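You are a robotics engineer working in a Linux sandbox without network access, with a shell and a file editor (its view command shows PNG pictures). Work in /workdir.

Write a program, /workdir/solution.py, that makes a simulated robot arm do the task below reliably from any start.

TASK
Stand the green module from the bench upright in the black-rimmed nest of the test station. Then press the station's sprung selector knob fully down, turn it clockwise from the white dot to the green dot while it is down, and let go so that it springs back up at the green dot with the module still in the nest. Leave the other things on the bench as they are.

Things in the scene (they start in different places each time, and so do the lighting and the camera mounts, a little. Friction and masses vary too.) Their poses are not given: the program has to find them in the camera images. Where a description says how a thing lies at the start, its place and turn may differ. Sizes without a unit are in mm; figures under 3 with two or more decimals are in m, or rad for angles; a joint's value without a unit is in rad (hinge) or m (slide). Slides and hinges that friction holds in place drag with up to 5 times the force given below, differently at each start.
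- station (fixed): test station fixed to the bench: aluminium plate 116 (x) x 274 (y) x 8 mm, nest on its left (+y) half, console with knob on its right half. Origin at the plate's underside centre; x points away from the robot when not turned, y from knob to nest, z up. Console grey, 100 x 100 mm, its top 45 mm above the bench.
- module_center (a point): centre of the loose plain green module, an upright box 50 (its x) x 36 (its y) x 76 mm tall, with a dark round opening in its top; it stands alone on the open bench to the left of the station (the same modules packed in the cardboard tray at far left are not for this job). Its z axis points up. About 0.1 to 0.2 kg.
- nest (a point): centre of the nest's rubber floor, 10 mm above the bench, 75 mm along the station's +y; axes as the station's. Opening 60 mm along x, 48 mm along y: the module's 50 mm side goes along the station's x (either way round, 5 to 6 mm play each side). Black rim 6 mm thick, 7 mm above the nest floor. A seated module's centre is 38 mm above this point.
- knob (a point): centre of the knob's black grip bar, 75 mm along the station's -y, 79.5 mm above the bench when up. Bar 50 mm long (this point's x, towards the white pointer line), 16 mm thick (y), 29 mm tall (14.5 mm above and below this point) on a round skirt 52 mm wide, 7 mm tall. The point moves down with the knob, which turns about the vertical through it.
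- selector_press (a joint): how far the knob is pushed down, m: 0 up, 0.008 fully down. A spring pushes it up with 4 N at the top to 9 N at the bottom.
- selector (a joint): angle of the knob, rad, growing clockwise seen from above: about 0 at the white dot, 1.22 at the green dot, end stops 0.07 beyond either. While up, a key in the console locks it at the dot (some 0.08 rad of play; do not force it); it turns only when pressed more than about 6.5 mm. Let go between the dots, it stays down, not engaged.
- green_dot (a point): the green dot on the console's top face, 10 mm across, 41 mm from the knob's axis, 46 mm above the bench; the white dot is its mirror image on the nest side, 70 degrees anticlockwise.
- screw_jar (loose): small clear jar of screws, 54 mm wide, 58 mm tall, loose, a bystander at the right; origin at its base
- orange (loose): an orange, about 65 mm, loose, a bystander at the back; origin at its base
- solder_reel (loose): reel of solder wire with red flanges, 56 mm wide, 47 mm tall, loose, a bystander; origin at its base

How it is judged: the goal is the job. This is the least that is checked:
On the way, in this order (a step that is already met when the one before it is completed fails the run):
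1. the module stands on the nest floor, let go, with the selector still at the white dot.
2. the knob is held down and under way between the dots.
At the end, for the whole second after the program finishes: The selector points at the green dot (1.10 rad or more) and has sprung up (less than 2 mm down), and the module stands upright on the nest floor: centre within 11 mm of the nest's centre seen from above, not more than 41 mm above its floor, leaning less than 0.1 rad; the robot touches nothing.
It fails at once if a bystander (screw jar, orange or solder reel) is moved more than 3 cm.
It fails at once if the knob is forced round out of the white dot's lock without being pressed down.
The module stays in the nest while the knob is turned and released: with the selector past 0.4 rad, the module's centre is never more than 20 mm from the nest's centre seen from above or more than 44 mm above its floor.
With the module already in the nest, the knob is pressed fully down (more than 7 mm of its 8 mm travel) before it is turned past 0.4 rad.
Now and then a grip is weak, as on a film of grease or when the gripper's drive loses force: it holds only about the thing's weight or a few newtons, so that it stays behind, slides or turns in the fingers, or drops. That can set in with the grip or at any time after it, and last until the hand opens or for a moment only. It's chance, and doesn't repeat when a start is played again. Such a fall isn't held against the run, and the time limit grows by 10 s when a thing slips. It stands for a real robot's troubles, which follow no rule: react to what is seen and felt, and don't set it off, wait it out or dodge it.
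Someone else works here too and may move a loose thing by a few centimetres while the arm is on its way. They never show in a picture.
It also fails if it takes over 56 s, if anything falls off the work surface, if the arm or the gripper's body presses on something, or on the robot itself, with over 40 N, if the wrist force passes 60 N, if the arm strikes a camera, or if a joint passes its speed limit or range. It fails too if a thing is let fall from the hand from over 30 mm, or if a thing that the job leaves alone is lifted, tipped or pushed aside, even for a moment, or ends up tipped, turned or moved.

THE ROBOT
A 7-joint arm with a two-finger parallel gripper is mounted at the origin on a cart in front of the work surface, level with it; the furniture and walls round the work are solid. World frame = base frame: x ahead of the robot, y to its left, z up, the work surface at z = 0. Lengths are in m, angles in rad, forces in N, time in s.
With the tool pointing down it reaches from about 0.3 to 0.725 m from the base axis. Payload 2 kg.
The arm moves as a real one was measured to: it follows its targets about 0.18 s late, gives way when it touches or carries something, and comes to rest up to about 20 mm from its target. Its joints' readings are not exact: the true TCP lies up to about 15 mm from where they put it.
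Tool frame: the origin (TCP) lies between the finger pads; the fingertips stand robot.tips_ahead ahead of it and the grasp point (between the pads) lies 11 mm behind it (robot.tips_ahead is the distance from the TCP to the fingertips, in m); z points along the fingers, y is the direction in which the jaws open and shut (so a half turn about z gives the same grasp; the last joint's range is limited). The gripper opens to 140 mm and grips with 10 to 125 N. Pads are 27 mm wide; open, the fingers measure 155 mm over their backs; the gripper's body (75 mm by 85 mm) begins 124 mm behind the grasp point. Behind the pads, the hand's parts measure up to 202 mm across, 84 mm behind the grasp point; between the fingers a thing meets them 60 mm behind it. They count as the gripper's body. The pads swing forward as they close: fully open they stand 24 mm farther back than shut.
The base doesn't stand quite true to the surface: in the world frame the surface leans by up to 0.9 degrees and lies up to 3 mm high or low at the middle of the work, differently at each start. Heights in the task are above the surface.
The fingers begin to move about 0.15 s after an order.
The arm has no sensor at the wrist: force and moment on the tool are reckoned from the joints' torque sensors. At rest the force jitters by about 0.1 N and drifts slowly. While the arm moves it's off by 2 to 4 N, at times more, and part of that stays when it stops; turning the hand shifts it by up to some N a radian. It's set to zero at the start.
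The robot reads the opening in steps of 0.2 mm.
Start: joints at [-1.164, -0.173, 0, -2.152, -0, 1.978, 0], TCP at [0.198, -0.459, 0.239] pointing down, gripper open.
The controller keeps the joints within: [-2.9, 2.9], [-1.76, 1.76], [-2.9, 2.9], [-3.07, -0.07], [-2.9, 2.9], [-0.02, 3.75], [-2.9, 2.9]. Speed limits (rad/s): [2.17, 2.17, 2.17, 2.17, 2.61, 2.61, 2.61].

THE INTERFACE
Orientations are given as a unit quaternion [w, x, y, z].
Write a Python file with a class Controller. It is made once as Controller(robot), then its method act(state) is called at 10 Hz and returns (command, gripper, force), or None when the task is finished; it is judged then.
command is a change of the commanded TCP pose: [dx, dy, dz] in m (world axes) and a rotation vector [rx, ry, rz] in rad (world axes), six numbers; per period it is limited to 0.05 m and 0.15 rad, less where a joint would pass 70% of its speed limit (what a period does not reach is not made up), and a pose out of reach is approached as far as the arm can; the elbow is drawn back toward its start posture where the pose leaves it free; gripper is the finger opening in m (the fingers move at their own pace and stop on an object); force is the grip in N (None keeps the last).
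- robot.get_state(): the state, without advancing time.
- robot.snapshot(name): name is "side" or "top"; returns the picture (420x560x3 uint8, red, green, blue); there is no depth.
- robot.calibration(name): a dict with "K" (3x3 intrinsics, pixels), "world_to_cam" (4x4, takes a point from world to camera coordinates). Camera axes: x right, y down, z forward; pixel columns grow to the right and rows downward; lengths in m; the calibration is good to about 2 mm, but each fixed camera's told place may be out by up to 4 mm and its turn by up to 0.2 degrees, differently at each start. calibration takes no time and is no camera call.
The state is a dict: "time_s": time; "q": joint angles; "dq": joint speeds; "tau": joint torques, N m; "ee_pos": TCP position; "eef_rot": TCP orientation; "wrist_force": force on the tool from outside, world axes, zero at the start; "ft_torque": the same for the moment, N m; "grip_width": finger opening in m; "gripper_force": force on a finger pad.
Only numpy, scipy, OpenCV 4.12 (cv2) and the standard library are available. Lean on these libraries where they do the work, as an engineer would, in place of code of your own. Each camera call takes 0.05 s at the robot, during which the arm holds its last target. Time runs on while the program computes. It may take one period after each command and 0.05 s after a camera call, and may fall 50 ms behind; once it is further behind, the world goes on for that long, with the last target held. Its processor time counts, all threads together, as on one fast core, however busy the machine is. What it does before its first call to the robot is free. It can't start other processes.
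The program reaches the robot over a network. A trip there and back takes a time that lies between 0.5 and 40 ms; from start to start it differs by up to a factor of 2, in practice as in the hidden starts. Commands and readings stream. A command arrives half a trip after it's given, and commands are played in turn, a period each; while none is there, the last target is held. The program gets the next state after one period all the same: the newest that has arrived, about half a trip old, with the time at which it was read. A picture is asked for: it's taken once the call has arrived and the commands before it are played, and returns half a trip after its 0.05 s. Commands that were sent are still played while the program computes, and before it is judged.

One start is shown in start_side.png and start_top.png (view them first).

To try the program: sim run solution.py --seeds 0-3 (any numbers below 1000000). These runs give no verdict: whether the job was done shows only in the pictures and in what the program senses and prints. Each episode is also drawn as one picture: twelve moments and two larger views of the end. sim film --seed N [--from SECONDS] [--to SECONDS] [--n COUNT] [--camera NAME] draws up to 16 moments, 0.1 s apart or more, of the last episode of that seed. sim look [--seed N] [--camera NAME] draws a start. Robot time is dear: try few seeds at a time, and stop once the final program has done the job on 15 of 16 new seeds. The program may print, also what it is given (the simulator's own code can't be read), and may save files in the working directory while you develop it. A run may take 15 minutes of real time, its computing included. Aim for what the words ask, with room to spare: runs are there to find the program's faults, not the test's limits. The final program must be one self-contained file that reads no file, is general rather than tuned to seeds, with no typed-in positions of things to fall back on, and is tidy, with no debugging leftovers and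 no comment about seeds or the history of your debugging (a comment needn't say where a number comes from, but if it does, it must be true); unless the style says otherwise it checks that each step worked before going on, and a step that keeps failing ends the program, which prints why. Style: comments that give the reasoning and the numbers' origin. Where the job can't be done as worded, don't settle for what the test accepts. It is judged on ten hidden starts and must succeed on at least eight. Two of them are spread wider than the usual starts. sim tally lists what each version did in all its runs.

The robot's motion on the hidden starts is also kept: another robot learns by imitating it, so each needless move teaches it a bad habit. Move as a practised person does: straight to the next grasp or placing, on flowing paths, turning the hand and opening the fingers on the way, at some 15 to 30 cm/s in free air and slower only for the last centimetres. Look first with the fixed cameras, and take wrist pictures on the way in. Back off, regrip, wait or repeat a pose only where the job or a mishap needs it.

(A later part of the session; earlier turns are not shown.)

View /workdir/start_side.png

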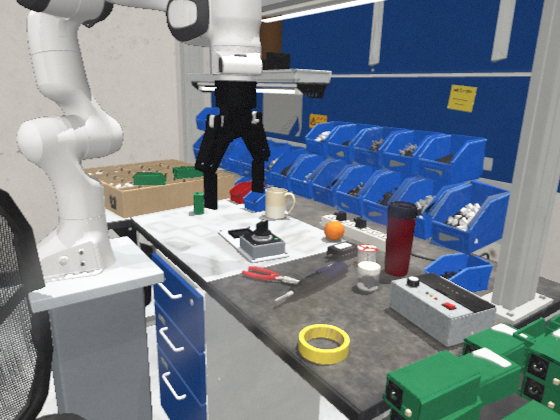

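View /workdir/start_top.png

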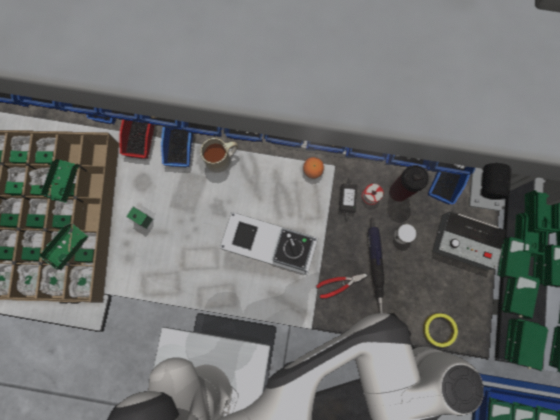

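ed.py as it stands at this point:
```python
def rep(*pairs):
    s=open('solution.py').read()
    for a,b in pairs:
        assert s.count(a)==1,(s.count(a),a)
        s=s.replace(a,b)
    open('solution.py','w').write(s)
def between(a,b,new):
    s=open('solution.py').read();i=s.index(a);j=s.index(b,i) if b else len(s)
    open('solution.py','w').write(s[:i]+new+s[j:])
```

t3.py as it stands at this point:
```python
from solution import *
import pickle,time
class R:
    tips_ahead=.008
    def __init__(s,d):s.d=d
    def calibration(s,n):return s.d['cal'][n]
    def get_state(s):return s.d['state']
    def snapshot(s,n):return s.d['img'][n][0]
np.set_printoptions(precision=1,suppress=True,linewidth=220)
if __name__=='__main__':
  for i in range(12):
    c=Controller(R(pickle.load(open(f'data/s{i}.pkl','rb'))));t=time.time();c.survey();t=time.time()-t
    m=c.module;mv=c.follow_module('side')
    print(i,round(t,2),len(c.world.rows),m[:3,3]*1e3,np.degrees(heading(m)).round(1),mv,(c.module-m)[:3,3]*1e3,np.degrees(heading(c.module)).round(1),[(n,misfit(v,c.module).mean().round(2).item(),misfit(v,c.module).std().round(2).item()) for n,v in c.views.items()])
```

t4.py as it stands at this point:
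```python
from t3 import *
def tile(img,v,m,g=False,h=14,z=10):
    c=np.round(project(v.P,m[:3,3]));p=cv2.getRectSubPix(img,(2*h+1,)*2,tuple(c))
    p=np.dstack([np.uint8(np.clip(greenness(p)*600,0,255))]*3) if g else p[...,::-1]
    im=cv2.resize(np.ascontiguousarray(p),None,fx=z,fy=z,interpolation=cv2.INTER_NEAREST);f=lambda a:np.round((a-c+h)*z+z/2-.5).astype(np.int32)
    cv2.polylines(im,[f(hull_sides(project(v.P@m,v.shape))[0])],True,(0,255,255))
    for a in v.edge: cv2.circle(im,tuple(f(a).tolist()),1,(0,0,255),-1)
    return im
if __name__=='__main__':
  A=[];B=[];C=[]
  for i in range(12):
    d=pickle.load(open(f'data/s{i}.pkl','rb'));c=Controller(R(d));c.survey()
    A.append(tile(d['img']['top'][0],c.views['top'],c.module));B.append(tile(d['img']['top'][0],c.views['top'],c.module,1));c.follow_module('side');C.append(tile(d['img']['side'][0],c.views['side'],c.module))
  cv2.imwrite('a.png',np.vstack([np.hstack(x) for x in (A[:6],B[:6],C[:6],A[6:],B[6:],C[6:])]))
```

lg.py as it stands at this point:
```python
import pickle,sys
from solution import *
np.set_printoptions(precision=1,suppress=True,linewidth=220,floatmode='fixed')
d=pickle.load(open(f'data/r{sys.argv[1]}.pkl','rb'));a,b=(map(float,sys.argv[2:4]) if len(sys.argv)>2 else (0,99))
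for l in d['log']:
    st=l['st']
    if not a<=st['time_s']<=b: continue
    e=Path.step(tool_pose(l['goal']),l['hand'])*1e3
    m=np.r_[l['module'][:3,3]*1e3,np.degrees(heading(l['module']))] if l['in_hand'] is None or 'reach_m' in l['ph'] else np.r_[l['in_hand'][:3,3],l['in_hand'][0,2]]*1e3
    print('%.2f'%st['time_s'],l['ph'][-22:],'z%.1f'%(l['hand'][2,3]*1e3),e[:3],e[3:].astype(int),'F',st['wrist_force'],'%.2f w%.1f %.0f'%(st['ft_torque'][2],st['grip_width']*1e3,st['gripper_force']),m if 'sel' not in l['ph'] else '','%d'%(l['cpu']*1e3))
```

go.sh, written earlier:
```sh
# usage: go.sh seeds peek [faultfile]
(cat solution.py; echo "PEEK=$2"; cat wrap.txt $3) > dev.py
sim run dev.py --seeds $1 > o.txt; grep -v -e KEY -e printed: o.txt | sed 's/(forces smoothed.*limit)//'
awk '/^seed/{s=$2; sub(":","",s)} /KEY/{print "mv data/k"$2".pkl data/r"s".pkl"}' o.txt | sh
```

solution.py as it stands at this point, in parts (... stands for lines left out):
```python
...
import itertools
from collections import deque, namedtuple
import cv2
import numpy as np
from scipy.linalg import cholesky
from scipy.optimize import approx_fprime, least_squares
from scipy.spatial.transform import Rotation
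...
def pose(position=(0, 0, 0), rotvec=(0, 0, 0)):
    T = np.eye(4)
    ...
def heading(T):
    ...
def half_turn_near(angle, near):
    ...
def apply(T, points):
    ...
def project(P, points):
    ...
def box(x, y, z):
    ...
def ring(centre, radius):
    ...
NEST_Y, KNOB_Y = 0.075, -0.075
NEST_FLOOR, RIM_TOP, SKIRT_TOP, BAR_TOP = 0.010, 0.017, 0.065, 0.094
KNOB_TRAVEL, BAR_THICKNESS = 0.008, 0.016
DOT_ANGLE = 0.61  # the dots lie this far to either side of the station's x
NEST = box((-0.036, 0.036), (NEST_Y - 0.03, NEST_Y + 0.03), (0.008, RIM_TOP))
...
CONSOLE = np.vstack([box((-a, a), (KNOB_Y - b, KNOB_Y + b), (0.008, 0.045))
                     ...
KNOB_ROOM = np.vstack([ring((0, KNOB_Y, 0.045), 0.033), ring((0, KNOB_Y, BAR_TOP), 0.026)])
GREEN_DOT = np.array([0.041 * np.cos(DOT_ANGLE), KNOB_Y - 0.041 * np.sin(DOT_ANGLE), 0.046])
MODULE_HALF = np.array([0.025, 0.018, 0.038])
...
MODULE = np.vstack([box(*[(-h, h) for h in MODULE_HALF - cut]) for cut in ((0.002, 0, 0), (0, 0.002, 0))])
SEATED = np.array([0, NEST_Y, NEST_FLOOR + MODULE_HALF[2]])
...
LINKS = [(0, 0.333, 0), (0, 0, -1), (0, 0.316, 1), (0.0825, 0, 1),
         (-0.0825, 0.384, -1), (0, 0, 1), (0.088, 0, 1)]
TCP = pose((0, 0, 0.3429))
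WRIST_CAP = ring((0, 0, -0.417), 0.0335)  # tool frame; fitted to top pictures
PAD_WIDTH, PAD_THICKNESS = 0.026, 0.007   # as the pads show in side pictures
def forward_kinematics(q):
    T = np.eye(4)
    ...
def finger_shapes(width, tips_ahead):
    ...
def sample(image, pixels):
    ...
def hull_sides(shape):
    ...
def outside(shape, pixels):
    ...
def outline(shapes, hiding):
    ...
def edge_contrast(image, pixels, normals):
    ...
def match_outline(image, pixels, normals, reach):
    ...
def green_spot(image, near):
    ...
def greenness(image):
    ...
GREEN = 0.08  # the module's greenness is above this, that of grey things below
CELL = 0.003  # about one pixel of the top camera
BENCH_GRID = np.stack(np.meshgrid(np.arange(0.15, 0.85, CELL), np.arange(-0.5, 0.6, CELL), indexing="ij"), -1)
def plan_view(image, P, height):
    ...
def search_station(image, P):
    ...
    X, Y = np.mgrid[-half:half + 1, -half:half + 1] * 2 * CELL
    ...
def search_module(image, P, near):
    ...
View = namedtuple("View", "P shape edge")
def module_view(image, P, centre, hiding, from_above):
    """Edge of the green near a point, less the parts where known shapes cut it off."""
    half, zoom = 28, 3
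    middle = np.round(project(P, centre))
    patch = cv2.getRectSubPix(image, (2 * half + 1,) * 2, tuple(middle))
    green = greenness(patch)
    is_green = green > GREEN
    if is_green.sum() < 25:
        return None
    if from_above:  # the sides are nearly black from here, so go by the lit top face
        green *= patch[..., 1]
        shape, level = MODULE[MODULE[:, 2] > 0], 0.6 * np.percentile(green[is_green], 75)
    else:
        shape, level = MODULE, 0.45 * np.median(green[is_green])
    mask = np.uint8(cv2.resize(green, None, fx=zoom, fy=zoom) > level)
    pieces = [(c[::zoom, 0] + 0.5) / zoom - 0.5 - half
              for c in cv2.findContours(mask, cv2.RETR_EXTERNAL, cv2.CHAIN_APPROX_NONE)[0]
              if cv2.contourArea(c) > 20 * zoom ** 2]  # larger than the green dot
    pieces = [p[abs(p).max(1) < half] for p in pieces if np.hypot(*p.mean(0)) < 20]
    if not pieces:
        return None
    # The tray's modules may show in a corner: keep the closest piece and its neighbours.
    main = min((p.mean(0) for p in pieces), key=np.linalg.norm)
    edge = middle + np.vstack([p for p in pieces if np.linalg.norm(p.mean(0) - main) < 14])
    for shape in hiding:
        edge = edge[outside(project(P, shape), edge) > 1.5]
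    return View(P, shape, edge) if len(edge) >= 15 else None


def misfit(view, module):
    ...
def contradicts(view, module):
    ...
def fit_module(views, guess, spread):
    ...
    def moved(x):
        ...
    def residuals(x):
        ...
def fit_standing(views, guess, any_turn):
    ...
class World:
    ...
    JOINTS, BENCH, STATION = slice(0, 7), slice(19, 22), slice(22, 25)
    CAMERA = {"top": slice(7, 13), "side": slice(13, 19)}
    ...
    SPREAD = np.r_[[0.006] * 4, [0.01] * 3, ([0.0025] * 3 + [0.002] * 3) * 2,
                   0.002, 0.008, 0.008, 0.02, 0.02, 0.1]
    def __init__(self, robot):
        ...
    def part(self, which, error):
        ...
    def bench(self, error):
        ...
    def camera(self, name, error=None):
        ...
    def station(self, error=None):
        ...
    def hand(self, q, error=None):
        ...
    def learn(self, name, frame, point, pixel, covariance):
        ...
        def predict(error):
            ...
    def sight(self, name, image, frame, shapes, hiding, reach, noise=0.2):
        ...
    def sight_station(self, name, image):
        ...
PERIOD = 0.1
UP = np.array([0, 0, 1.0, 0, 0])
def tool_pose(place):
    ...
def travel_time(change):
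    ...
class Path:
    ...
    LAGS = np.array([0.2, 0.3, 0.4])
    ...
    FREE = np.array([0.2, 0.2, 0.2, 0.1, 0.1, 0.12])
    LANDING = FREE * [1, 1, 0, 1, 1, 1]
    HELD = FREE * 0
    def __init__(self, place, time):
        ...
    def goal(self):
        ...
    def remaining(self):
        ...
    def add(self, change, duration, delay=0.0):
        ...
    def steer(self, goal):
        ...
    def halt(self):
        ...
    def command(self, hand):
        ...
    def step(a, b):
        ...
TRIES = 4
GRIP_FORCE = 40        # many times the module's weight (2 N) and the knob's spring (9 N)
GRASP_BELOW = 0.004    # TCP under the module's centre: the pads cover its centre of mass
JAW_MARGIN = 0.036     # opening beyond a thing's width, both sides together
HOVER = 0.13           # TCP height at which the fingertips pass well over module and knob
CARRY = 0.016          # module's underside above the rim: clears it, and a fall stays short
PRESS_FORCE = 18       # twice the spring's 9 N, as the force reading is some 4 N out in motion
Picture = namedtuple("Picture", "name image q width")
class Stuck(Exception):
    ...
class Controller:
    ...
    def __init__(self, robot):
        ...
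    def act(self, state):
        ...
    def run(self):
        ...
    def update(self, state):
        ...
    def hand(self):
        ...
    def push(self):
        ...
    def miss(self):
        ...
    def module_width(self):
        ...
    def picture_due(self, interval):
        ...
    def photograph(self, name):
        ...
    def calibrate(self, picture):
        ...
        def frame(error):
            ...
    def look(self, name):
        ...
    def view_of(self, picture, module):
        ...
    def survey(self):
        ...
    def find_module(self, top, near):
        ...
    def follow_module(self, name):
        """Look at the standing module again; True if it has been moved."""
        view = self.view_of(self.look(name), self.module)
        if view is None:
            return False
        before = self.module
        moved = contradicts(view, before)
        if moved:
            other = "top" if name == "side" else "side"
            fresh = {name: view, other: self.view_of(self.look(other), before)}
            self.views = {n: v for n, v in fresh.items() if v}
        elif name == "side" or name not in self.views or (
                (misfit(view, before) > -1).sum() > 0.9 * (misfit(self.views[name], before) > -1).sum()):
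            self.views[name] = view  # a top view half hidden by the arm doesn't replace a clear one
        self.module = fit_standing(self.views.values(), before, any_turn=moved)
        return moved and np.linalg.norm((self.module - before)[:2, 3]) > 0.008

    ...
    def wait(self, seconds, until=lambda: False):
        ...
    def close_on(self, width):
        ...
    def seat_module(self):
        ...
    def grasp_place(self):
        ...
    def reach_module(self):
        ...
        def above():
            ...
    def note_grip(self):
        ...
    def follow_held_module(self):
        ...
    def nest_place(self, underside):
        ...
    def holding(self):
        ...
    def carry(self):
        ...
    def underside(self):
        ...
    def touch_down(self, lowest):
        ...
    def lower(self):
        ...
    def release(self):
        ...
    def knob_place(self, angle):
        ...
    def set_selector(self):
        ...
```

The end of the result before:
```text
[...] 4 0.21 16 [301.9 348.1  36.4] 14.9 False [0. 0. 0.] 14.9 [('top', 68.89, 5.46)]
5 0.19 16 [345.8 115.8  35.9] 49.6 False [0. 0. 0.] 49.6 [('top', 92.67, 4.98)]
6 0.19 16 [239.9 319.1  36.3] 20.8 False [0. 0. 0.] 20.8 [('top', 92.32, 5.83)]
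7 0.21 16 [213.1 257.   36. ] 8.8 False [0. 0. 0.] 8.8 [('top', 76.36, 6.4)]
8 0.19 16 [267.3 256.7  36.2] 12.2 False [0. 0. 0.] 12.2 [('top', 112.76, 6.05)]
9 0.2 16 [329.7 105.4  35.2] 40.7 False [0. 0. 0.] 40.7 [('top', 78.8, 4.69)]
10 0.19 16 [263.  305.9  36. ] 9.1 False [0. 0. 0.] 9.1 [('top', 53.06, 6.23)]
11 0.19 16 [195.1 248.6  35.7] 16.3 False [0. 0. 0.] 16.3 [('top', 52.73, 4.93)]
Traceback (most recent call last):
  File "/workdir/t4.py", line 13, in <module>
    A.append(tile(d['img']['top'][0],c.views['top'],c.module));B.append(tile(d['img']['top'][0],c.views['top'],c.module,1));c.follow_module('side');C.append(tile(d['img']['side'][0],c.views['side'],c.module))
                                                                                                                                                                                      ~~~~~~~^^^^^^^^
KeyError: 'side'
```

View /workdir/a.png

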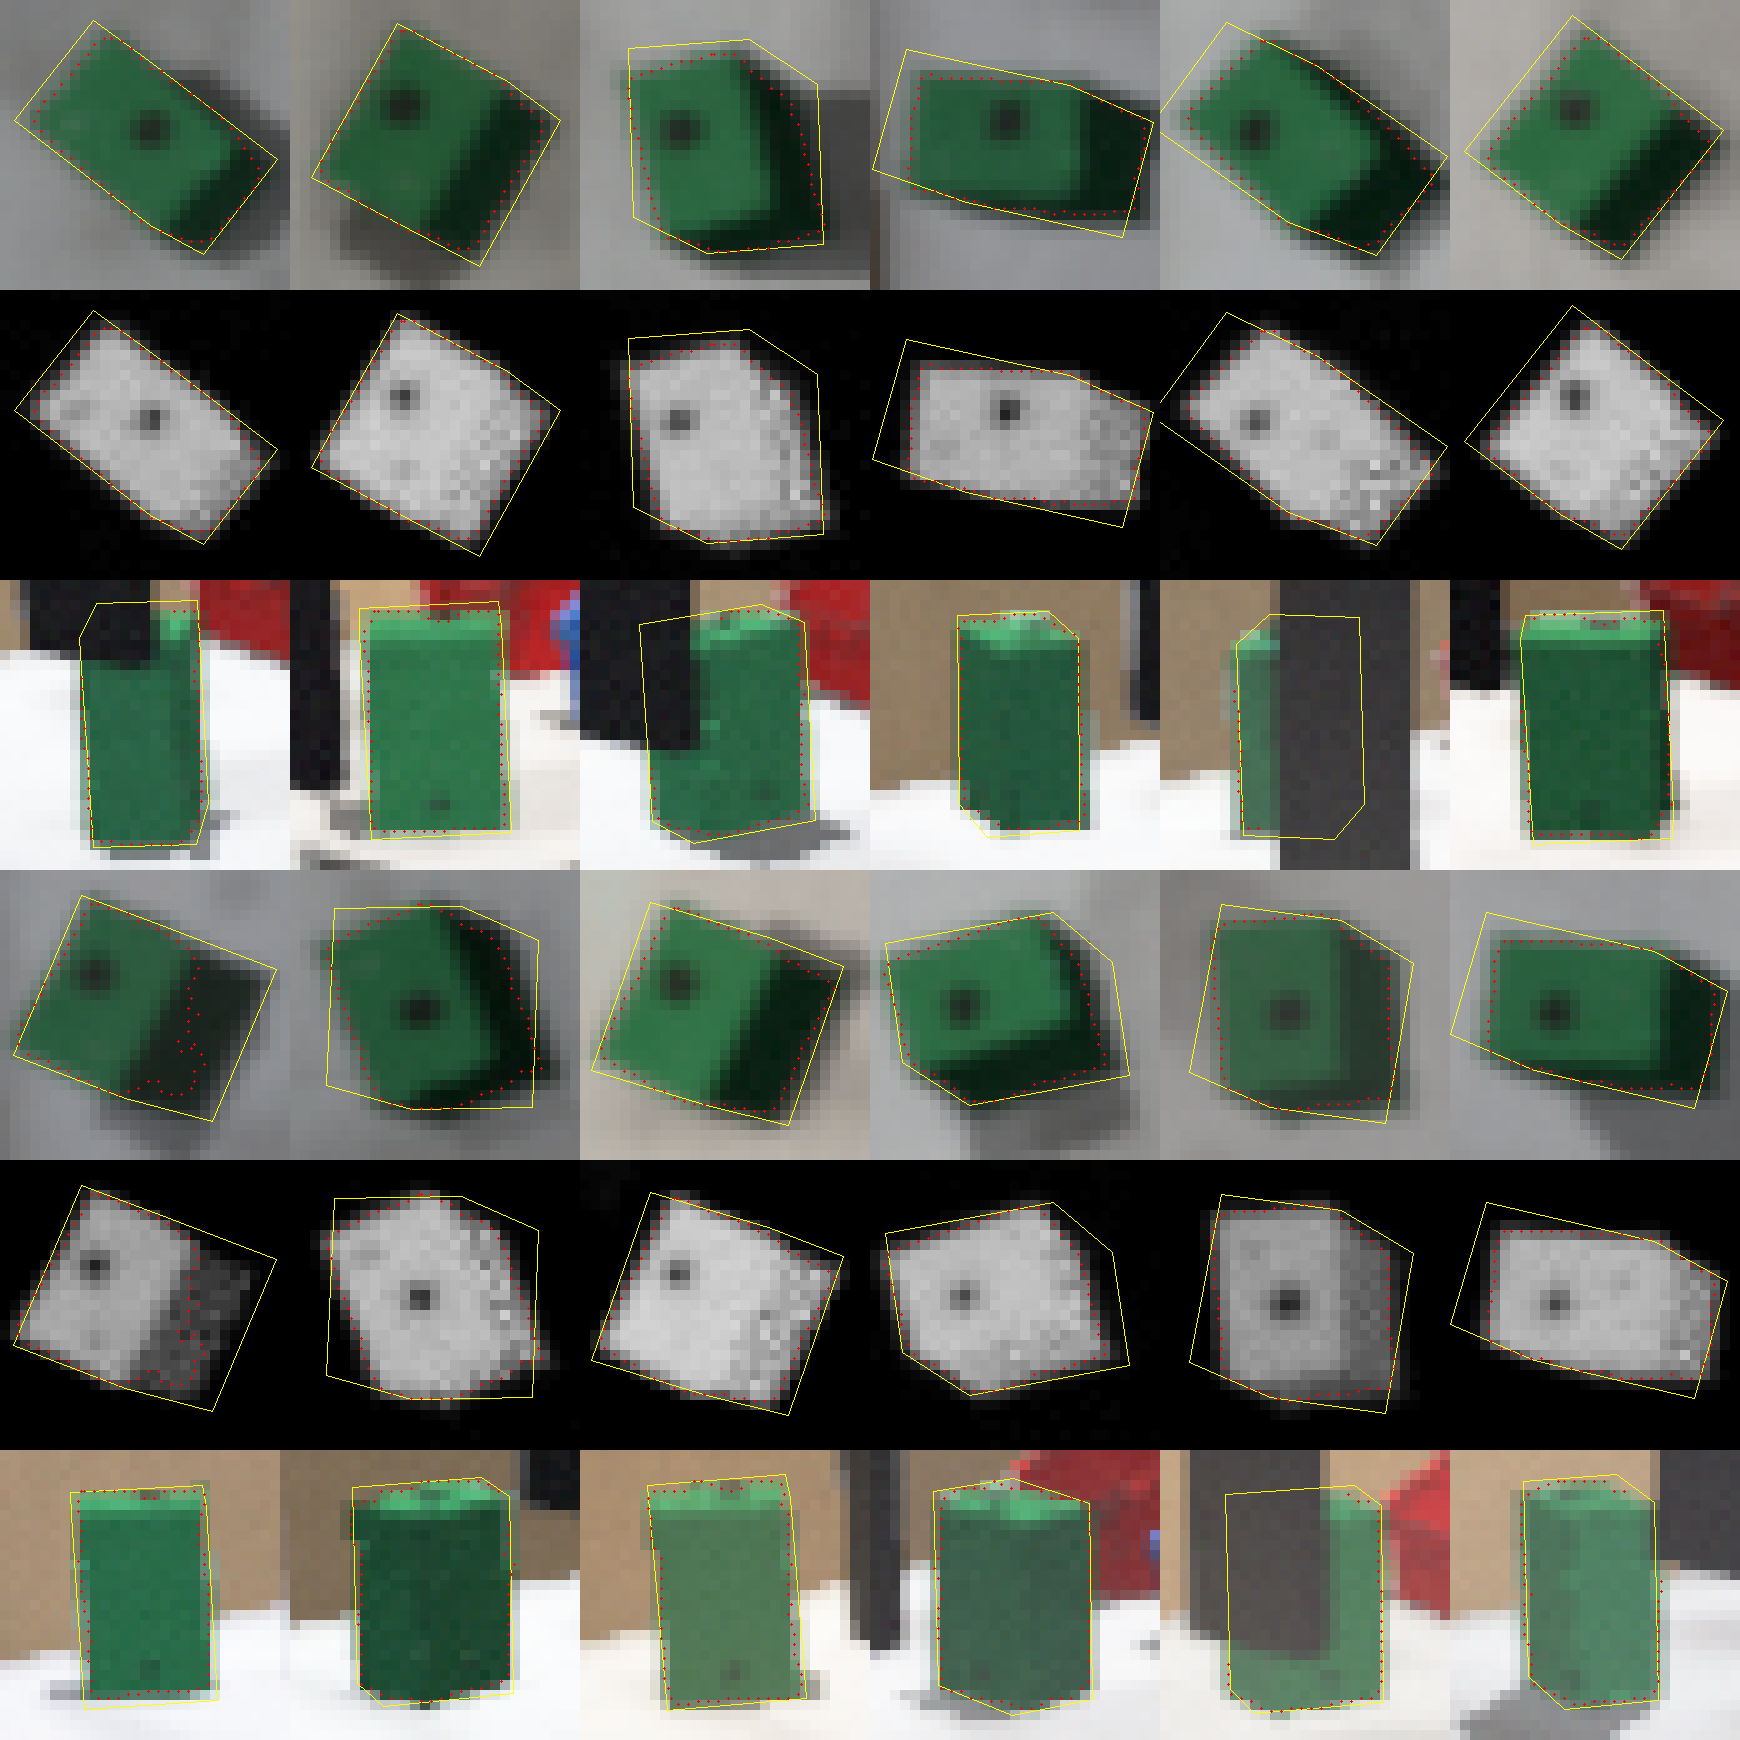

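```bash
cd /workdir; python3 - <<'E'
from ed import *
rep(('''    for shape in hiding:
        edge = edge[outside(project(P, shape), edge) > 1.5]''','''    for other in hiding:
        edge = edge[outside(project(P, other), edge) > 1.5]'''))
E
python3 t3.py; python3 t4.py
```

```text
0 0.18 16 [485.3 148.8  38.1] 49.9 False [-1.1 -0.   2.3] 51.2 [('top', 0.04, 0.37), ('side', -0.1, 0.26)]
1 0.17 16 [521.1 165.7  38.1] -29.8 False [ 0.1  0.3 -1. ] -30.1 [('top', 0.06, 0.15), ('side', -0.18, 0.27)]
2 0.18 16 [523.2 226.6  38. ] 13.7 False [-1.2 -0.7  3.3] 14.5 [('top', -0.03, 0.24), ('side', -0.17, 0.26)]
3 0.17 16 [483.9 317.7  38. ] 85.3 False [ 0.4 -1.2  2.1] 83.2 [('top', -0.03, 0.33), ('side', -0.18, 0.27)]
4 0.17 16 [530.  311.   37.9] 45.2 False [-0.9  0.   0.6] 40.7 [('top', -0.04, 0.35), ('side', 0.38, 0.37)]
5 0.17 16 [507.8 180.4  37.8] 139.3 False [-2.   0.4  2.7] 141.5 [('top', -0.08, 0.43), ('side', -0.21, 0.3)]
6 0.18 16 [450.3 316.9  37.6] -23.9 False [ 0.3 -0.6  1.3] -23.6 [('top', -0.19, 0.19), ('side', -0.29, 0.26)]
7 0.17 16 [450.2 270.5  38. ] 21.5 False [-0.3 -0.6  2. ] 21.6 [('top', -0.0, 0.19), ('side', -0.05, 0.28)]
8 0.18 16 [434.6 281.2  37.8] -24.8 False [-0.4  0.1  0.3] -24.9 [('top', -0.05, 0.18), ('side', -0.12, 0.27)]
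9 0.17 16 [542.1 213.6  37.9] 108.4 False [-0.7  0.7 -0.3] 109.3 [('top', -0.02, 0.27), ('side', -0.08, 0.27)]
10 0.16 16 [533.3 262.8  38.4] 4.0 False [-0.8 -0.3  1.6] 4.0 [('top', 0.16, 0.22), ('side', -0.12, 0.23)]
11 0.16 16 [470.5 261.6  37.9] 87.9 False [-0.2 -0.2  0.7] 88.0 [('top', -0.05, 0.17), ('side', -0.07, 0.24)]
```

```bash
cd /workdir; python3 - <<'E'
from ed import *
rep(('''        self.module = fit_standing(self.views.values(), before, any_turn=moved)''','''        views = [v._replace(P=self.world.camera(n)) for n, v in self.views.items()]  # latest calibration
        self.module = fit_standing(views, before, any_turn=moved)'''))
E
sh go.sh 0-1 12; python3 lg.py 1 2.5 99
```

```text
seed 0: ran (19.5 s, 0.2 s of it while the program computed)
  peaks : {'wrist_N': 17.27, 'joint_speed': 0.53}
    Done: the module is in the nest and the selector is up at the green dot.
seed 1: ran (21.57 s, 0.2 s of it while the program computed)
  peaks : {'wrist_N': 19.46, 'joint_speed': 0.56}
    Done: the module is in the nest and the selector is up at the green dot.
seed 0 drawn, picture: /workdir/pics/film_16_0.png
seed 1 drawn, picture: /workdir/pics/film_16_1.png
2 run
2.56 at_module/reach_module z174.9 [-139.4 -245.4   44.9] [ -20   -6 -261] F [ 1.5  4.4 -0.2] 0.16 w71.9 0 [522.6 165.5  37.4 -30.2] 0
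2.66 at_module/reach_module z170.5 [-131.2 -226.8   40.5] [ -27  -10 -239] F [-0.3  0.5 -0.4] 0.11 w71.9 0 [522.6 165.5  37.4 -30.2] 0
2.76 at_module/reach_module z165.1 [-118.5 -203.5   35.1] [ -31  -16 -212] F [ 0.6  1.4 -0.7] 0.16 w71.9 0 [522.6 165.5  37.4 -30.2] 0
2.92 at_module/reach_module z155.7 [ -92.2 -154.5   25.7] [ -13  -18 -176] F [ 0.1  2.3 -0.9] 0.09 w71.9 0 [520.7 164.3  37.3 -30.1] 11
3.02 at_module/reach_module z151.4 [ -79.1 -130.6   21.4] [  -6  -14 -154] F [2.3 4.0 1.6] 0.24 w71.9 0 [520.7 164.3  37.3 -30.1] 0
3.12 at_module/reach_module z147.8 [ -68.2 -114.1   17.8] [  -5  -10 -132] F [ 1.0  2.0 -0.2] 0.25 w71.9 0 [520.7 164.3  37.3 -30.1] 0
3.23 at_module/reach_module z144.7 [-55.1 -95.0  14.7] [  -7   -9 -108] F [2.0 2.8 0.5] 0.26 w71.9 0 [520.7 164.3  37.3 -30.1] 0
3.39 at_module/reach_module z139.3 [-36.3 -62.5   9.3] [ -4  -4 -70] F [0.5 2.8 0.7] 0.16 w71.9 0 [520.9 164.3  37.0 -30.1] 8
3.49 at_module/reach_module z136.2 [-27.1 -46.7   6.2] [  0   0 -54] F [ 2.6  4.0 -0.7] 0.29 w71.9 0 [520.9 164.3  37.0 -30.1] 0
3.59 at_module/reach_module z133.6 [-19.5 -35.5   3.6] [  2   0 -40] F [ 3.0  3.5 -1.0] 0.40 w71.9 0 [520.9 164.3  37.0 -30.1] 0
3.69 at_module/reach_module z131.7 [-11.5 -23.0  98.7] [  3   0 -26] F [ 1.9  2.9 -1.7] 0.25 w71.9 0 [520.9 164.3  37.0 -30.1] 0
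3.79 at_module/reach_module z129.9 [ -5.0 -11.1  96.9] [  7  -1 -15] F [ 1.4  4.8 -2.0] 0.32 w71.9 0 [520.9 164.3  37.0 -30.1] 0
3.89 at_module/reach_module z128.1 [-0.3 -2.6 95.2] [10  0 -6] F [ 1.2  4.3 -0.0] 0.28 w71.9 0 [520.9 164.3  37.0 -30.1] 0
3.99 at_module/reach_module z125.6 [ 2.2  2.0 92.6] [12  1 -1] F [1.0 3.7 0.4] 0.24 w71.9 0 [520.9 164.3  37.0 -30.1] 0
4.16 at_module/reach_module z117.9 [ 2.0  2.3 84.9] [ 9 10  0] F [ 1.1  4.2 -0.2] 0.32 w71.9 0 [520.9 164.3  37.0 -30.1] 5
4.33 at_module/reach_module z107.1 [ 3.9  1.6 74.8] [ 9 12  0] F [0.3 4.0 0.6] 0.24 w71.9 0 [521.0 164.4  36.3 -30.1] 14
4.42 at_module/reach_module z97.1 [ 5.5  1.1 64.9] [ 8 11  0] F [ 0.1  2.4 -0.9] 0.14 w71.9 0 [521.0 164.4  36.3 -30.1] 0
4.53 at_module/reach_module z84.9 [ 6.0  0.6 52.6] [ 8 10 -1] F [ 1.4  2.4 -0.6] 0.20 w71.9 0 [521.0 164.4  36.3 -30.1] 0
4.62 at_module/reach_module z69.1 [ 5.7  0.2 36.9] [ 6  8 -1] F [1.1 2.0 0.7] 0.18 w71.9 0 [521.0 164.4  36.3 -30.1] 0
4.72 at_module/reach_module z53.1 [ 4.0  0.1 20.9] [ 6 10 -2] F [ 1.1  3.4 -0.7] 0.27 w71.9 0 [521.0 164.4  36.3 -30.1] 0
4.83 at_module/reach_module z39.9 [2.2 0.3 7.7] [ 6 13 -2] F [2.2 3.7 0.8] 0.34 w71.9 0 [521.0 164.4  36.3 -30.1] 0
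4.92 t_module/close_on/wait z31.1 [ 0.8  0.6 -1.1] [ 6 14 -2] F [1.6 2.2 0.5] 0.22 w71.9 0 [521.0 164.4  36.3 -30.1] 0
5.03 t_module/close_on/wait z27.0 [ 0.1  0.6 -5.3] [ 5 14 -1] F [2.2 2.0 0.6] 0.26 w71.9 0 [521.0 164.4  36.3 -30.1] 0
5.12 t_module/close_on/wait z26.2 [ 0.4  0.4 -6.0] [ 3 12  0] F [2.3 2.4 1.8] 0.27 w66.0 0 [521.0 164.4  36.3 -30.1] 0
5.22 t_module/close_on/wait z25.8 [ 0.9  0.3 -6.4] [ 0 11  0] F [2.1 2.9 1.9] 0.29 w41.2 0 [521.0 164.4  36.3 -30.1] 0
5.33 seat_module/close_on z26.3 [ 1.6  0.2 -5.9] [-1  8  1] F [1.9 3.2 1.2] 0.31 w35.5 40 [521.0 164.4  36.3 -30.1] 0
5.42 seat_module/carry/wait z25.9 [ 99.5  96.7 -26.8] [  -7    5 -838] F [1.4 3.3 3.1] 0.26 w35.5 40 [ -1.7   0.0 -10.3   0.0] 0
5.53 seat_module/carry/wait z26.0 [ 99.7  96.5 -26.7] [  -9    3 -836] F [1.5 3.3 2.9] 0.27 w35.5 40 [ -1.7   0.0 -10.3   0.0] 0
5.62 seat_module/carry/wait z26.3 [100.0  96.0 -26.4] [ -11    0 -836] F [1.1 3.1 0.7] 0.23 w35.5 40 [ -1.7   0.0 -10.3   0.0] 0
5.72 seat_module/carry/wait z27.7 [100.9  95.6 -25.0] [ -11   -2 -838] F [0.9 2.8 0.0] 0.25 w35.5 40 [ -1.7   0.0 -10.3   0.0] 0
5.83 seat_module/carry/wait z32.7 [103.3  96.2 -20.0] [  -5   -8 -845] F [ 1.5  1.8 -0.8] 0.19 w35.5 40 [ -1.7   0.0 -10.3   0.0] 0
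5.92 seat_module/carry z40.9 [104.5  96.6 -11.8] [  -1  -13 -851] F [ 0.4  3.7 -1.0] 0.22 w35.5 40 [ -1.7   0.0 -10.3   0.0] 1
6.09 seat_module/carry z55.9 [103.2  95.2   4.3] [   1  -15 -815] F [ 2.5  4.2 -0.2] 0.31 w35.5 40 [ -0.7  -0.0 -11.4  -0.2] 10
6.19 seat_module/carry z60.9 [98.5 90.7  9.3] [   3  -15 -776] F [ 0.7  3.6 -1.1] 0.19 w35.5 40 [ -0.7  -0.0 -11.4  -0.2] 0
6.29 seat_module/carry z62.1 [90.0 84.4 10.5] [   2   -9 -708] F [ 0.9  5.9 -1.2] 0.30 w35.5 40 [ -0.7  -0.0 -11.4  -0.2] 0
6.46 seat_module/carry z60.3 [64.3 64.4  9.1] [   0   13 -538] F [ 2.6  4.9 -1.7] 0.44 w35.5 40 [ -0.7  -0.0 -11.8  -0.2] 9
6.56 seat_module/carry z60.0 [49.9 50.1  8.9] [   0   20 -451] F [ 3.4  5.2 -1.9] 0.60 w35.5 40 [ -0.7  -0.0 -11.8  -0.2] 0
6.66 seat_module/carry z60.5 [38.4 38.7  9.4] [   1   21 -365] F [ 3.0  6.2 -0.3] 0.54 w35.5 40 [ -0.7  -0.0 -11.8  -0.2] 0
6.83 seat_module/carry z60.4 [17.6 18.8  9.2] [   8   23 -190] F [ 2.0  6.7 -1.0] 0.61 w35.5 40 [ -0.7  -0.0 -11.8  -0.2] 6
6.92 seat_module/carry z60.5 [7.2 7.9 9.4] [  10   22 -120] F [ 2.9  5.2 -1.7] 0.56 w35.5 40 [ -0.7  -0.0 -11.8  -0.2] 0
7.03 seat_module/carry z60.5 [0.4 1.1 9.4] [  9  19 -69] F [ 3.4  5.3 -0.1] 0.48 w35.5 40 [ -0.7  -0.0 -11.8  -0.2] 0
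7.19 seat_module/carry z58.1 [-5.7 -4.3  6.3] [  9  12 -21] F [ 1.1  4.4 -0.7] 0.41 w35.5 40 [ -0.7  -0.0 -11.2  -1.4] 11
7.29 seat_module/carry z56.2 [-6.6 -4.3  4.4] [ 10  10 -12] F [ 0.9  4.4 -0.5] 0.39 w35.5 40 [ -0.7  -0.0 -11.2  -1.4] 0
7.39 seat_module/carry z55.5 [-6.8 -3.2  3.7] [10  8 -8] F [ 0.7  4.0 -0.2] 0.34 w35.5 40 [ -0.7  -0.0 -11.2  -1.4] 0
7.56 seat_module/carry z55.9 [-6.0 -0.7  3.5] [11  3 -3] F [ 0.0  4.5 -0.2] 0.36 w35.5 40 [ -0.7  -0.0 -10.6  -2.1] 13
7.66 seat_module/carry z56.0 [-5.5  0.2  3.6] [12  2 -1] F [ 0.2  4.5 -0.4] 0.37 w35.5 40 [ -0.7  -0.0 -10.6  -2.1] 0
7.76 seat_module/carry z56.1 [-5.2  0.6  3.7] [12  0  0] F [ 0.7  4.5 -0.1] 0.38 w35.5 40 [ -0.7  -0.0 -10.6  -2.1] 0
7.92 seat_module/carry z56.3 [-4.5  0.9  3.9] [13  0  0] F [ 0.5  4.3 -0.2] 0.35 w35.5 40 [ -0.7  -0.0 -10.6  -2.1] 7
8.03 seat_module/carry z56.1 [-4.2  1.0  3.7] [13 -1  0] F [1.0 4.2 0.1] 0.34 w35.5 40 [ -0.7  -0.0 -10.6  -2.1] 0
8.12 seat_module/carry z55.7 [-4.0  1.1  3.3] [14 -1 -1] F [1.1 4.3 0.5] 0.34 w35.5 40 [ -0.7  -0.0 -10.6  -2.1] 0
8.29 seat_module/carry z54.5 [-3.7  1.4  1.3] [15 -1 -1] F [0.8 4.5 1.0] 0.37 w35.5 40 [-0.7  0.0 -9.8 -2.0] 9
8.39 seat_module/carry z53.6 [-3.6  1.6  0.4] [15 -1 -1] F [0.8 4.4 0.7] 0.38 w35.5 40 [-0.7  0.0 -9.8 -2.0] 0
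8.49 seat_module/carry z52.8 [-3.6  1.5 -0.4] [15  0  0] F [0.9 4.6 0.8] 0.37 w35.5 40 [-0.7  0.0 -9.8 -2.0] 0
8.66 seat_module/carry z52.4 [-3.6  0.9 -1.5] [13  0  1] F [0.4 4.8 0.8] 0.40 w35.5 40 [-0.7  0.0 -9.0 -0.7] 9
8.76 seat_module/carry z52.4 [-3.6  0.4 -1.6] [12  0  2] F [0.5 5.0 0.8] 0.41 w35.5 40 [-0.7  0.0 -9.0 -0.7] 0
8.86 odule/lower/touch_down z52.5 [-3.4  0.2  1.5] [11  0  3] F [0.2 5.1 0.9] 0.43 w35.5 40 [-0.7  0.0 -9.0 -0.7] 0
8.96 odule/lower/touch_down z52.7 [-3.0 -0.0  4.7] [10  0  5] F [-0.2  5.3  0.5] 0.45 w35.5 40 [-0.7  0.0 -9.0 -0.7] 0
9.06 odule/lower/touch_down z52.7 [-2.3 -0.2  7.7] [10 -1  6] F [0.3 5.3 0.7] 0.44 w35.5 40 [-0.7  0.0 -9.0 -0.7] 0
9.16 odule/lower/touch_down z51.4 [-1.6 -0.3  9.4] [ 9 -2  8] F [0.5 4.3 1.3] 0.36 w35.5 40 [-0.7  0.0 -9.0 -0.7] 0
9.26 odule/lower/touch_down z48.8 [-1.1 -0.5  9.8] [ 8 -2 10] F [0.4 5.3 1.1] 0.43 w35.5 40 [-0.7  0.0 -9.0 -0.7] 0
9.36 odule/lower/touch_down z45.5 [-0.7 -0.6  9.6] [ 7 -2 12] F [0.3 5.6 0.9] 0.46 w35.5 40 [-0.7  0.0 -9.0 -0.7] 0
9.46 odule/lower/touch_down z42.1 [-0.6 -0.7  9.2] [ 7 -1 13] F [0.9 5.2 0.1] 0.46 w35.5 40 [-0.7  0.0 -9.0 -0.7] 0
9.56 odule/lower/touch_down z38.9 [-0.4 -0.8  8.9] [ 6  0 15] F [1.2 5.5 0.6] 0.45 w35.5 40 [-0.7  0.0 -9.0 -0.7] 0
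9.66 at_module/release/wait z37.9 [ 0.1 -0.6 -0.0] [ 6  0 16] F [-3.4  5.5 10.9] 0.44 w35.5 40 [-0.7  0.0 -9.0 -0.7] 1
9.76 at_module/release/wait z37.9 [ 0.1 -0.6 -0.0] [ 4  0 15] F [-3.6  5.4  9.8] 0.48 w35.5 40 [-0.7  0.0 -9.0 -0.7] 0
9.86 set_selector/wait z37.8 [-45.5 142.3 -92.2] [   4    0 -594] F [0.8 5.8 1.8] 0.47 w41.4 0  1
9.96 set_selector/wait z37.5 [-44.8 142.5 -92.5] [   4    0 -594] F [0.1 5.5 1.1] 0.47 w66.2 0  0
10.06 set_selector/wait z38.2 [-43.6 142.6 -91.8] [   5   -1 -595] F [0.2 5.6 1.0] 0.47 w71.9 0  0
10.16 set_selector/wait z39.8 [-41.1 143.2 -90.2] [   7   -5 -595] F [0.7 4.7 1.0] 0.41 w71.9 0  0
10.26 set_selector/wait z43.8 [-38.4 143.9 -86.2] [   8   -6 -596] F [ 1.4  5.1 -0.9] 0.41 w71.9 0  0
10.36 set_selector/wait z53.6 [-37.1 144.3 -76.4] [   5   -1 -596] F [ 1.9  5.1 -1.4] 0.42 w71.9 0  0
10.46 set_selector/wait z70.0 [-36.2 144.4 -60.0] [   3    1 -596] F [ 2.8  6.2 -0.1] 0.48 w71.9 0  0
10.56 set_selector/wait z90.2 [-35.8 144.0 -39.8] [   2    0 -597] F [ 1.7  6.8 -0.7] 0.53 w71.9 0  0
10.66 set_selector/wait z110.2 [-35.5 141.6 -19.8] [   3   -3 -595] F [2.0 6.2 0.1] 0.40 w71.9 0  0
10.82 set_selector/wait z132.1 [-33.2 126.2   2.1] [   8  -14 -529] F [2.3 7.8 1.4] 0.54 w71.9 0  8
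10.93 set_selector/wait z135.9 [-30.8 112.0   5.9] [  14  -16 -478] F [ 1.4  5.6 -0.6] 0.47 w71.9 0  0
11.03 set_selector/wait z136.4 [-29.0  97.2   6.4] [  16  -17 -411] F [ 1.9  8.8 -0.8] 0.58 w66.0 0  0
11.12 set_selector/wait z137.0 [-25.5  77.3   7.0] [  21  -19 -318] F [ 1.0  7.0 -1.6] 0.49 w52.1 0  0
11.29 set_selector/wait z136.5 [-16.5  39.6  61.5] [  27  -22 -178] F [ 0.0  4.2 -0.8] 0.38 w52.0 0  8
11.39 set_selector/wait z135.0 [-11.3  21.2  60.0] [  27  -21 -120] F [1.8 5.5 0.9] 0.47 w52.0 0  0
11.49 set_selector/wait z132.7 [-7.5 10.8 57.7] [ 24 -18 -76] F [1.2 5.5 0.6] 0.38 w52.0 0  0
11.59 set_selector/wait z129.6 [-4.9  4.8 54.6] [ 22 -12 -43] F [0.9 6.3 0.8] 0.46 w52.0 0  0
11.76 set_selector/wait z120.2 [-4.7  2.2 45.2] [ 17   1 -20] F [ 0.1  6.8 -1.0] 0.46 w52.0 0  8
11.86 set_selector/wait z112.9 [-4.0  1.4 37.9] [ 14   6 -14] F [-0.4  5.0 -0.3] 0.35 w52.0 0  0
11.96 set_selector/wait z105.7 [-2.2  0.5 30.7] [ 11   7 -11] F [0.2 5.7 0.9] 0.36 w52.0 0  0
12.06 set_selector/wait z96.8 [ 0.5 -0.9 21.8] [ 6  7 -8] F [0.1 5.3 1.2] 0.34 w52.0 0  0
12.16 set_selector/wait z87.2 [ 2.2 -2.3 12.2] [ 1  9 -5] F [0.9 5.6 0.1] 0.33 w52.0 0  0
12.26 set_selector/wait z79.0 [ 2.9 -3.2  4.0] [-1 11 -4] F [-0.2  6.4  0.3] 0.43 w52.0 0  0
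12.36 set_selector/wait z73.9 [ 2.9 -3.4 -1.1] [-3 14 -2] F [-0.2  6.0  0.7] 0.41 w52.0 0  0
12.46 set_selector/wait z72.4 [ 2.8 -3.2 -2.6] [-3 14 -2] F [-1.8  5.6  5.3] 0.48 w52.0 2  0
12.56 set_selector/wait z72.5 [ 2.8 -3.3 -2.5] [-3 14 -1] F [-1.6  6.2  4.8] 0.45 w52.0 1  0
12.66 set_selector/wait z72.5 [ 2.9 -3.2 -2.5] [-3 14  0] F [-2.0  5.9  4.8] 0.51 w52.0 1  0
12.76 set_selector/wait z72.5 [ 2.9 -3.2 -2.5] [-3 14  0] F [-1.9  6.0  4.5] 0.52 w52.0 1  0
12.86 set_selector/wait z72.5 [ 2.9 -3.1 -2.5] [-3 14  0] F [-1.7  5.7  4.1] 0.49 w52.0 1  0
12.96 set_selector/wait z72.6 [ 2.8 -3.1 -2.4] [-3 13  0] F [-1.4  5.4  3.8] 0.51 w52.0 1  1
13.06 set_selector/wait z72.6 [ 2.8 -3.0 -2.4] [-4 11  0] F [-1.2  4.9  3.4] 0.49 w52.0 1  0
13.16 set_selector/wait z72.7 [ 2.8 -2.8 -2.3] [-4  9  0] F [-1.1  5.1  2.8] 0.48 w52.0 0  0
13.26 set_selector/wait z72.7 [ 2.7 -1.8 -2.3] [-4  7  1] F [-0.7  6.0  2.4] 0.48 w52.0 0  1
13.36 set_selector/wait z72.6 [ 2.1 -0.5 -2.4] [-4  7  4] F [-0.2  6.1  2.2] 0.41 w52.0 0  0
13.46 selector/close_on/wait z72.5 [ 1.1  0.7 -2.5] [-3  7  6] F [0.1 6.7 2.4] 0.42 w52.0 0  0
13.56 selector/close_on/wait z72.6 [ 0.4  1.3 -2.4] [-3  7  7] F [0.3 6.7 2.2] 0.42 w52.0 0  0
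13.66 selector/close_on/wait z73.1 [-0.0  1.3 -1.9] [-3  6  6] F [2.8 4.9 3.3] 0.44 w46.0 1  0
13.76 selector/close_on/wait z75.0 [ 0.6  1.1 -0.0] [-3  1  6] F [-0.1  7.7  1.3] 0.48 w21.3 0  0
13.86 set_selector/close_on z75.5 [1.0 0.5 0.5] [-3 -1  4] F [ 1.6  8.8 -0.8] 0.43 w14.4 43  1
13.96 set_selector/wait z75.5 [ 1.0  0.6 28.5] [-3 -1  4] F [1.4 8.1 0.3] 0.43 w14.4 43  0
14.06 set_selector/wait z75.5 [ 1.0  0.7 28.5] [-3 -1  4] F [ 1.6  7.8 -0.3] 0.42 w14.4 43  0
14.16 set_selector/wait z75.5 [ 1.0  0.6 28.5] [-3 -1  4] F [1.4 8.0 0.9] 0.42 w14.4 43  0
14.26 set_selector/wait z75.3 [ 1.0  0.6 28.3] [-4 -1  4] F [0.7 8.1 3.6] 0.42 w14.4 44  1
14.36 set_selector/wait z74.2 [ 0.9  0.6 27.2] [-4 -3  4] F [0.2 8.0 4.5] 0.43 w14.4 44  0
14.46 set_selector/wait z72.0 [ 0.6  0.7 25.0] [-5 -8  4] F [0.1 7.9 5.2] 0.44 w14.4 44  0
14.56 set_selector/wait z69.2 [ 0.4  0.7 22.2] [ -6 -12   5] F [0.4 8.4 7.2] 0.44 w14.4 44  0
14.66 set_selector/wait z67.2 [ 0.5  0.7 20.2] [ -6 -14   5] F [-2.1  8.9 15.6] 0.42 w14.4 44  0
14.76 set_selector z67.3 [ 0.5  0.7 21.8] [ -6 -14   5] F [-2.1  9.2 13.9] 0.44 w14.4 44  0
14.86 set_selector z67.3 [ 0.5  0.7 23.3] [ -6 -14   5] F [-2.1  9.1 14.0] 0.44 w14.4 44  0
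14.96 set_selector z67.3 [ 0.5  0.7 24.8] [ -6 -14   5] F [-2.2  9.2 13.9] 0.44 w14.4 44  0
15.06 set_selector z67.3 [ 0.5  0.7 26.3] [ -6 -14   5] F [-2.1  9.1 14.1] 0.44 w14.4 44  0
15.16 set_selector z67.2 [ 0.5  0.7 27.7] [ -6 -14   5] F [-2.0  9.0 14.6] 0.44 w14.4 44  0
15.26 set_selector z67.2 [ 0.4  0.7 29.2] [ -6 -14   5] F [-1.9  9.0 14.8] 0.44 w14.4 44  0
15.36 set_selector z67.2 [ 0.4  0.7 30.7] [ -6 -14   5] F [-2.1  9.0 15.9] 0.44 w14.4 44  0
15.46 set_selector z67.2 [ 0.4  0.7 32.2] [ -6 -14   5] F [-2.4  8.9 17.1] 0.45 w14.4 44  0
15.56 set_selector/wait z67.1 [ 0.4  0.7 32.1] [ -15   -7 1274] F [-2.9  8.9 18.2] 0.46 w14.4 44  0
15.66 set_selector/wait z67.1 [ 0.5  0.7 32.1] [ -15   -8 1274] F [-3.2  9.0 19.4] 0.44 w14.4 44  0
15.76 set_selector/wait z67.1 [ 0.5  0.7 32.1] [ -14   -8 1273] F [-3.3  9.3 19.3] 0.52 w14.4 44  0
15.86 set_selector/wait z67.1 [ 0.4  0.6 32.1] [ -13   -9 1268] F [-3.9  9.5 19.2] 0.79 w14.4 44  0
15.96 set_selector/wait z67.1 [ 0.5  0.7 32.1] [ -13  -10 1239] F [-3.4  8.7 17.3] 0.83 w14.4 44  0
16.06 set_selector/wait z67.1 [ 0.7  0.6 32.1] [ -13  -11 1176] F [-4.3  6.5 19.5] 0.73 w14.4 45  0
16.16 set_selector/wait z67.1 [ 0.8  0.6 32.1] [ -13  -11 1089] F [-2.9  5.2 17.9] 0.66 w14.4 45  0
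16.26 set_selector/wait z67.0 [ 1.1  0.6 32.0] [-13 -12 983] F [-3.3  5.3 17.9] 0.74 w14.4 45  1
16.36 set_selector/wait z67.0 [ 1.1  0.4 32.0] [-13 -12 863] F [-1.8  4.8 17.4] 0.65 w14.4 45  1
16.46 set_selector/wait z67.0 [ 1.2  0.3 32.0] [-15 -12 736] F [-0.6  4.5 17.5] 0.65 w14.4 45  0
16.56 set_selector/wait z67.0 [ 1.2  0.2 32.0] [-17 -11 606] F [-0.4  4.6 17.0] 0.65 w14.4 45  0
16.66 set_selector/wait z67.0 [ 1.2  0.0 32.0] [-19 -11 479] F [-0.3  4.8 18.1] 0.68 w14.4 45  0
16.76 set_selector/wait z67.0 [ 1.2 -0.1 32.0] [-20 -12 361] F [ 0.6  3.3 17.4] 0.57 w14.4 45  0
16.86 set_selector/wait z67.0 [ 1.3 -0.3 32.0] [-21 -12 256] F [ 0.3  4.2 17.8] 0.62 w14.4 45  0
16.96 set_selector/wait z67.0 [ 1.4 -0.4 32.0] [-21 -13 169] F [-0.8  3.1 17.8] 0.51 w14.4 45  0
17.06 set_selector/wait z67.0 [ 1.4 -0.5 32.0] [-21 -14 104] F [-0.8  2.2 18.8] 0.46 w14.4 45  0
17.16 set_selector/wait z67.0 [ 1.4 -0.6 32.0] [-21 -14  64] F [-1.1  2.8 19.1] 0.49 w14.4 45  0
17.26 set_selector/wait z67.0 [ 1.4 -0.6 32.0] [-21 -14  45] F [-1.2  2.9 18.8] 0.53 w14.4 45  0
17.36 set_selector/wait z67.0 [ 1.4 -0.6 32.0] [-21 -14  38] F [-0.7  2.7 18.7] 0.52 w14.4 45  0
17.46 set_selector/wait z67.0 [ 1.4 -0.6 -0.0] [-21 -14  35] F [-0.8  2.7 18.7] 0.53 w14.4 45  0
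17.56 set_selector/wait z67.0 [ 1.4 -0.6  0.0] [-21 -14  34] F [-1.1  2.7 18.6] 0.52 w14.4 45  0
17.66 set_selector/wait z67.0 [ 1.5 -0.6  0.1] [-21 -15  34] F [-1.3  2.8 16.7] 0.53 w14.4 45  0
17.76 set_selector/wait z67.3 [ 1.4 -0.6  0.3] [-20 -13  34] F [1.6 2.7 8.4] 0.56 w14.4 44  0
17.86 set_selector/wait z68.6 [  2.0  -0.8 -61.4] [-21 -12  34] F [-0.2  2.4  7.8] 0.46 w20.3 3  0
17.96 set_selector/wait z70.7 [  1.1  -3.9 -59.3] [-23  -4  31] F [-0.4  0.8  5.1] 0.42 w45.0 2  0
18.06 set_selector/wait z72.0 [  0.6  -5.4 -58.0] [-23   0  28] F [0.3 2.4 3.6] 0.36 w52.0 2  0
18.16 set_selector/wait z73.8 [  0.7  -4.3 -56.2] [-23   3  29] F [1.3 3.0 0.6] 0.31 w52.0 0  0
18.26 set_selector/wait z76.9 [ -0.3  -1.2 -53.1] [-22  10  31] F [ 1.9  2.6 -0.5] 0.25 w52.0 0  0
18.36 set_selector/wait z85.0 [ -0.5   0.9 -45.0] [-21  16  33] F [ 1.1  3.2 -0.1] 0.25 w52.0 0  0
18.46 set_selector/wait z97.7 [  0.2   1.5 -32.3] [-21  17  34] F [ 0.3  2.7 -0.6] 0.20 w52.0 0  0
18.56 set_selector/wait z111.7 [  1.1   1.4 -18.3] [-22  15  34] F [ 1.3  3.1 -0.5] 0.29 w52.0 0  0
18.66 set_selector/wait z122.8 [ 1.6  1.3 -7.2] [-22  10  33] F [2.7 2.9 0.7] 0.33 w52.0 0  0
18.76 set_selector/wait z128.5 [ 1.5  1.4 -1.5] [-23   7  33] F [ 2.8  2.4 -0.3] 0.32 w52.0 0  1
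18.93  z129.4 [ 1.2  1.6 -0.6] [-23   7  34] F [ 2.9  2.4 -1.0] 0.30 w52.0 0 [-0.7  0.0 -9.0 -0.7] 5
```

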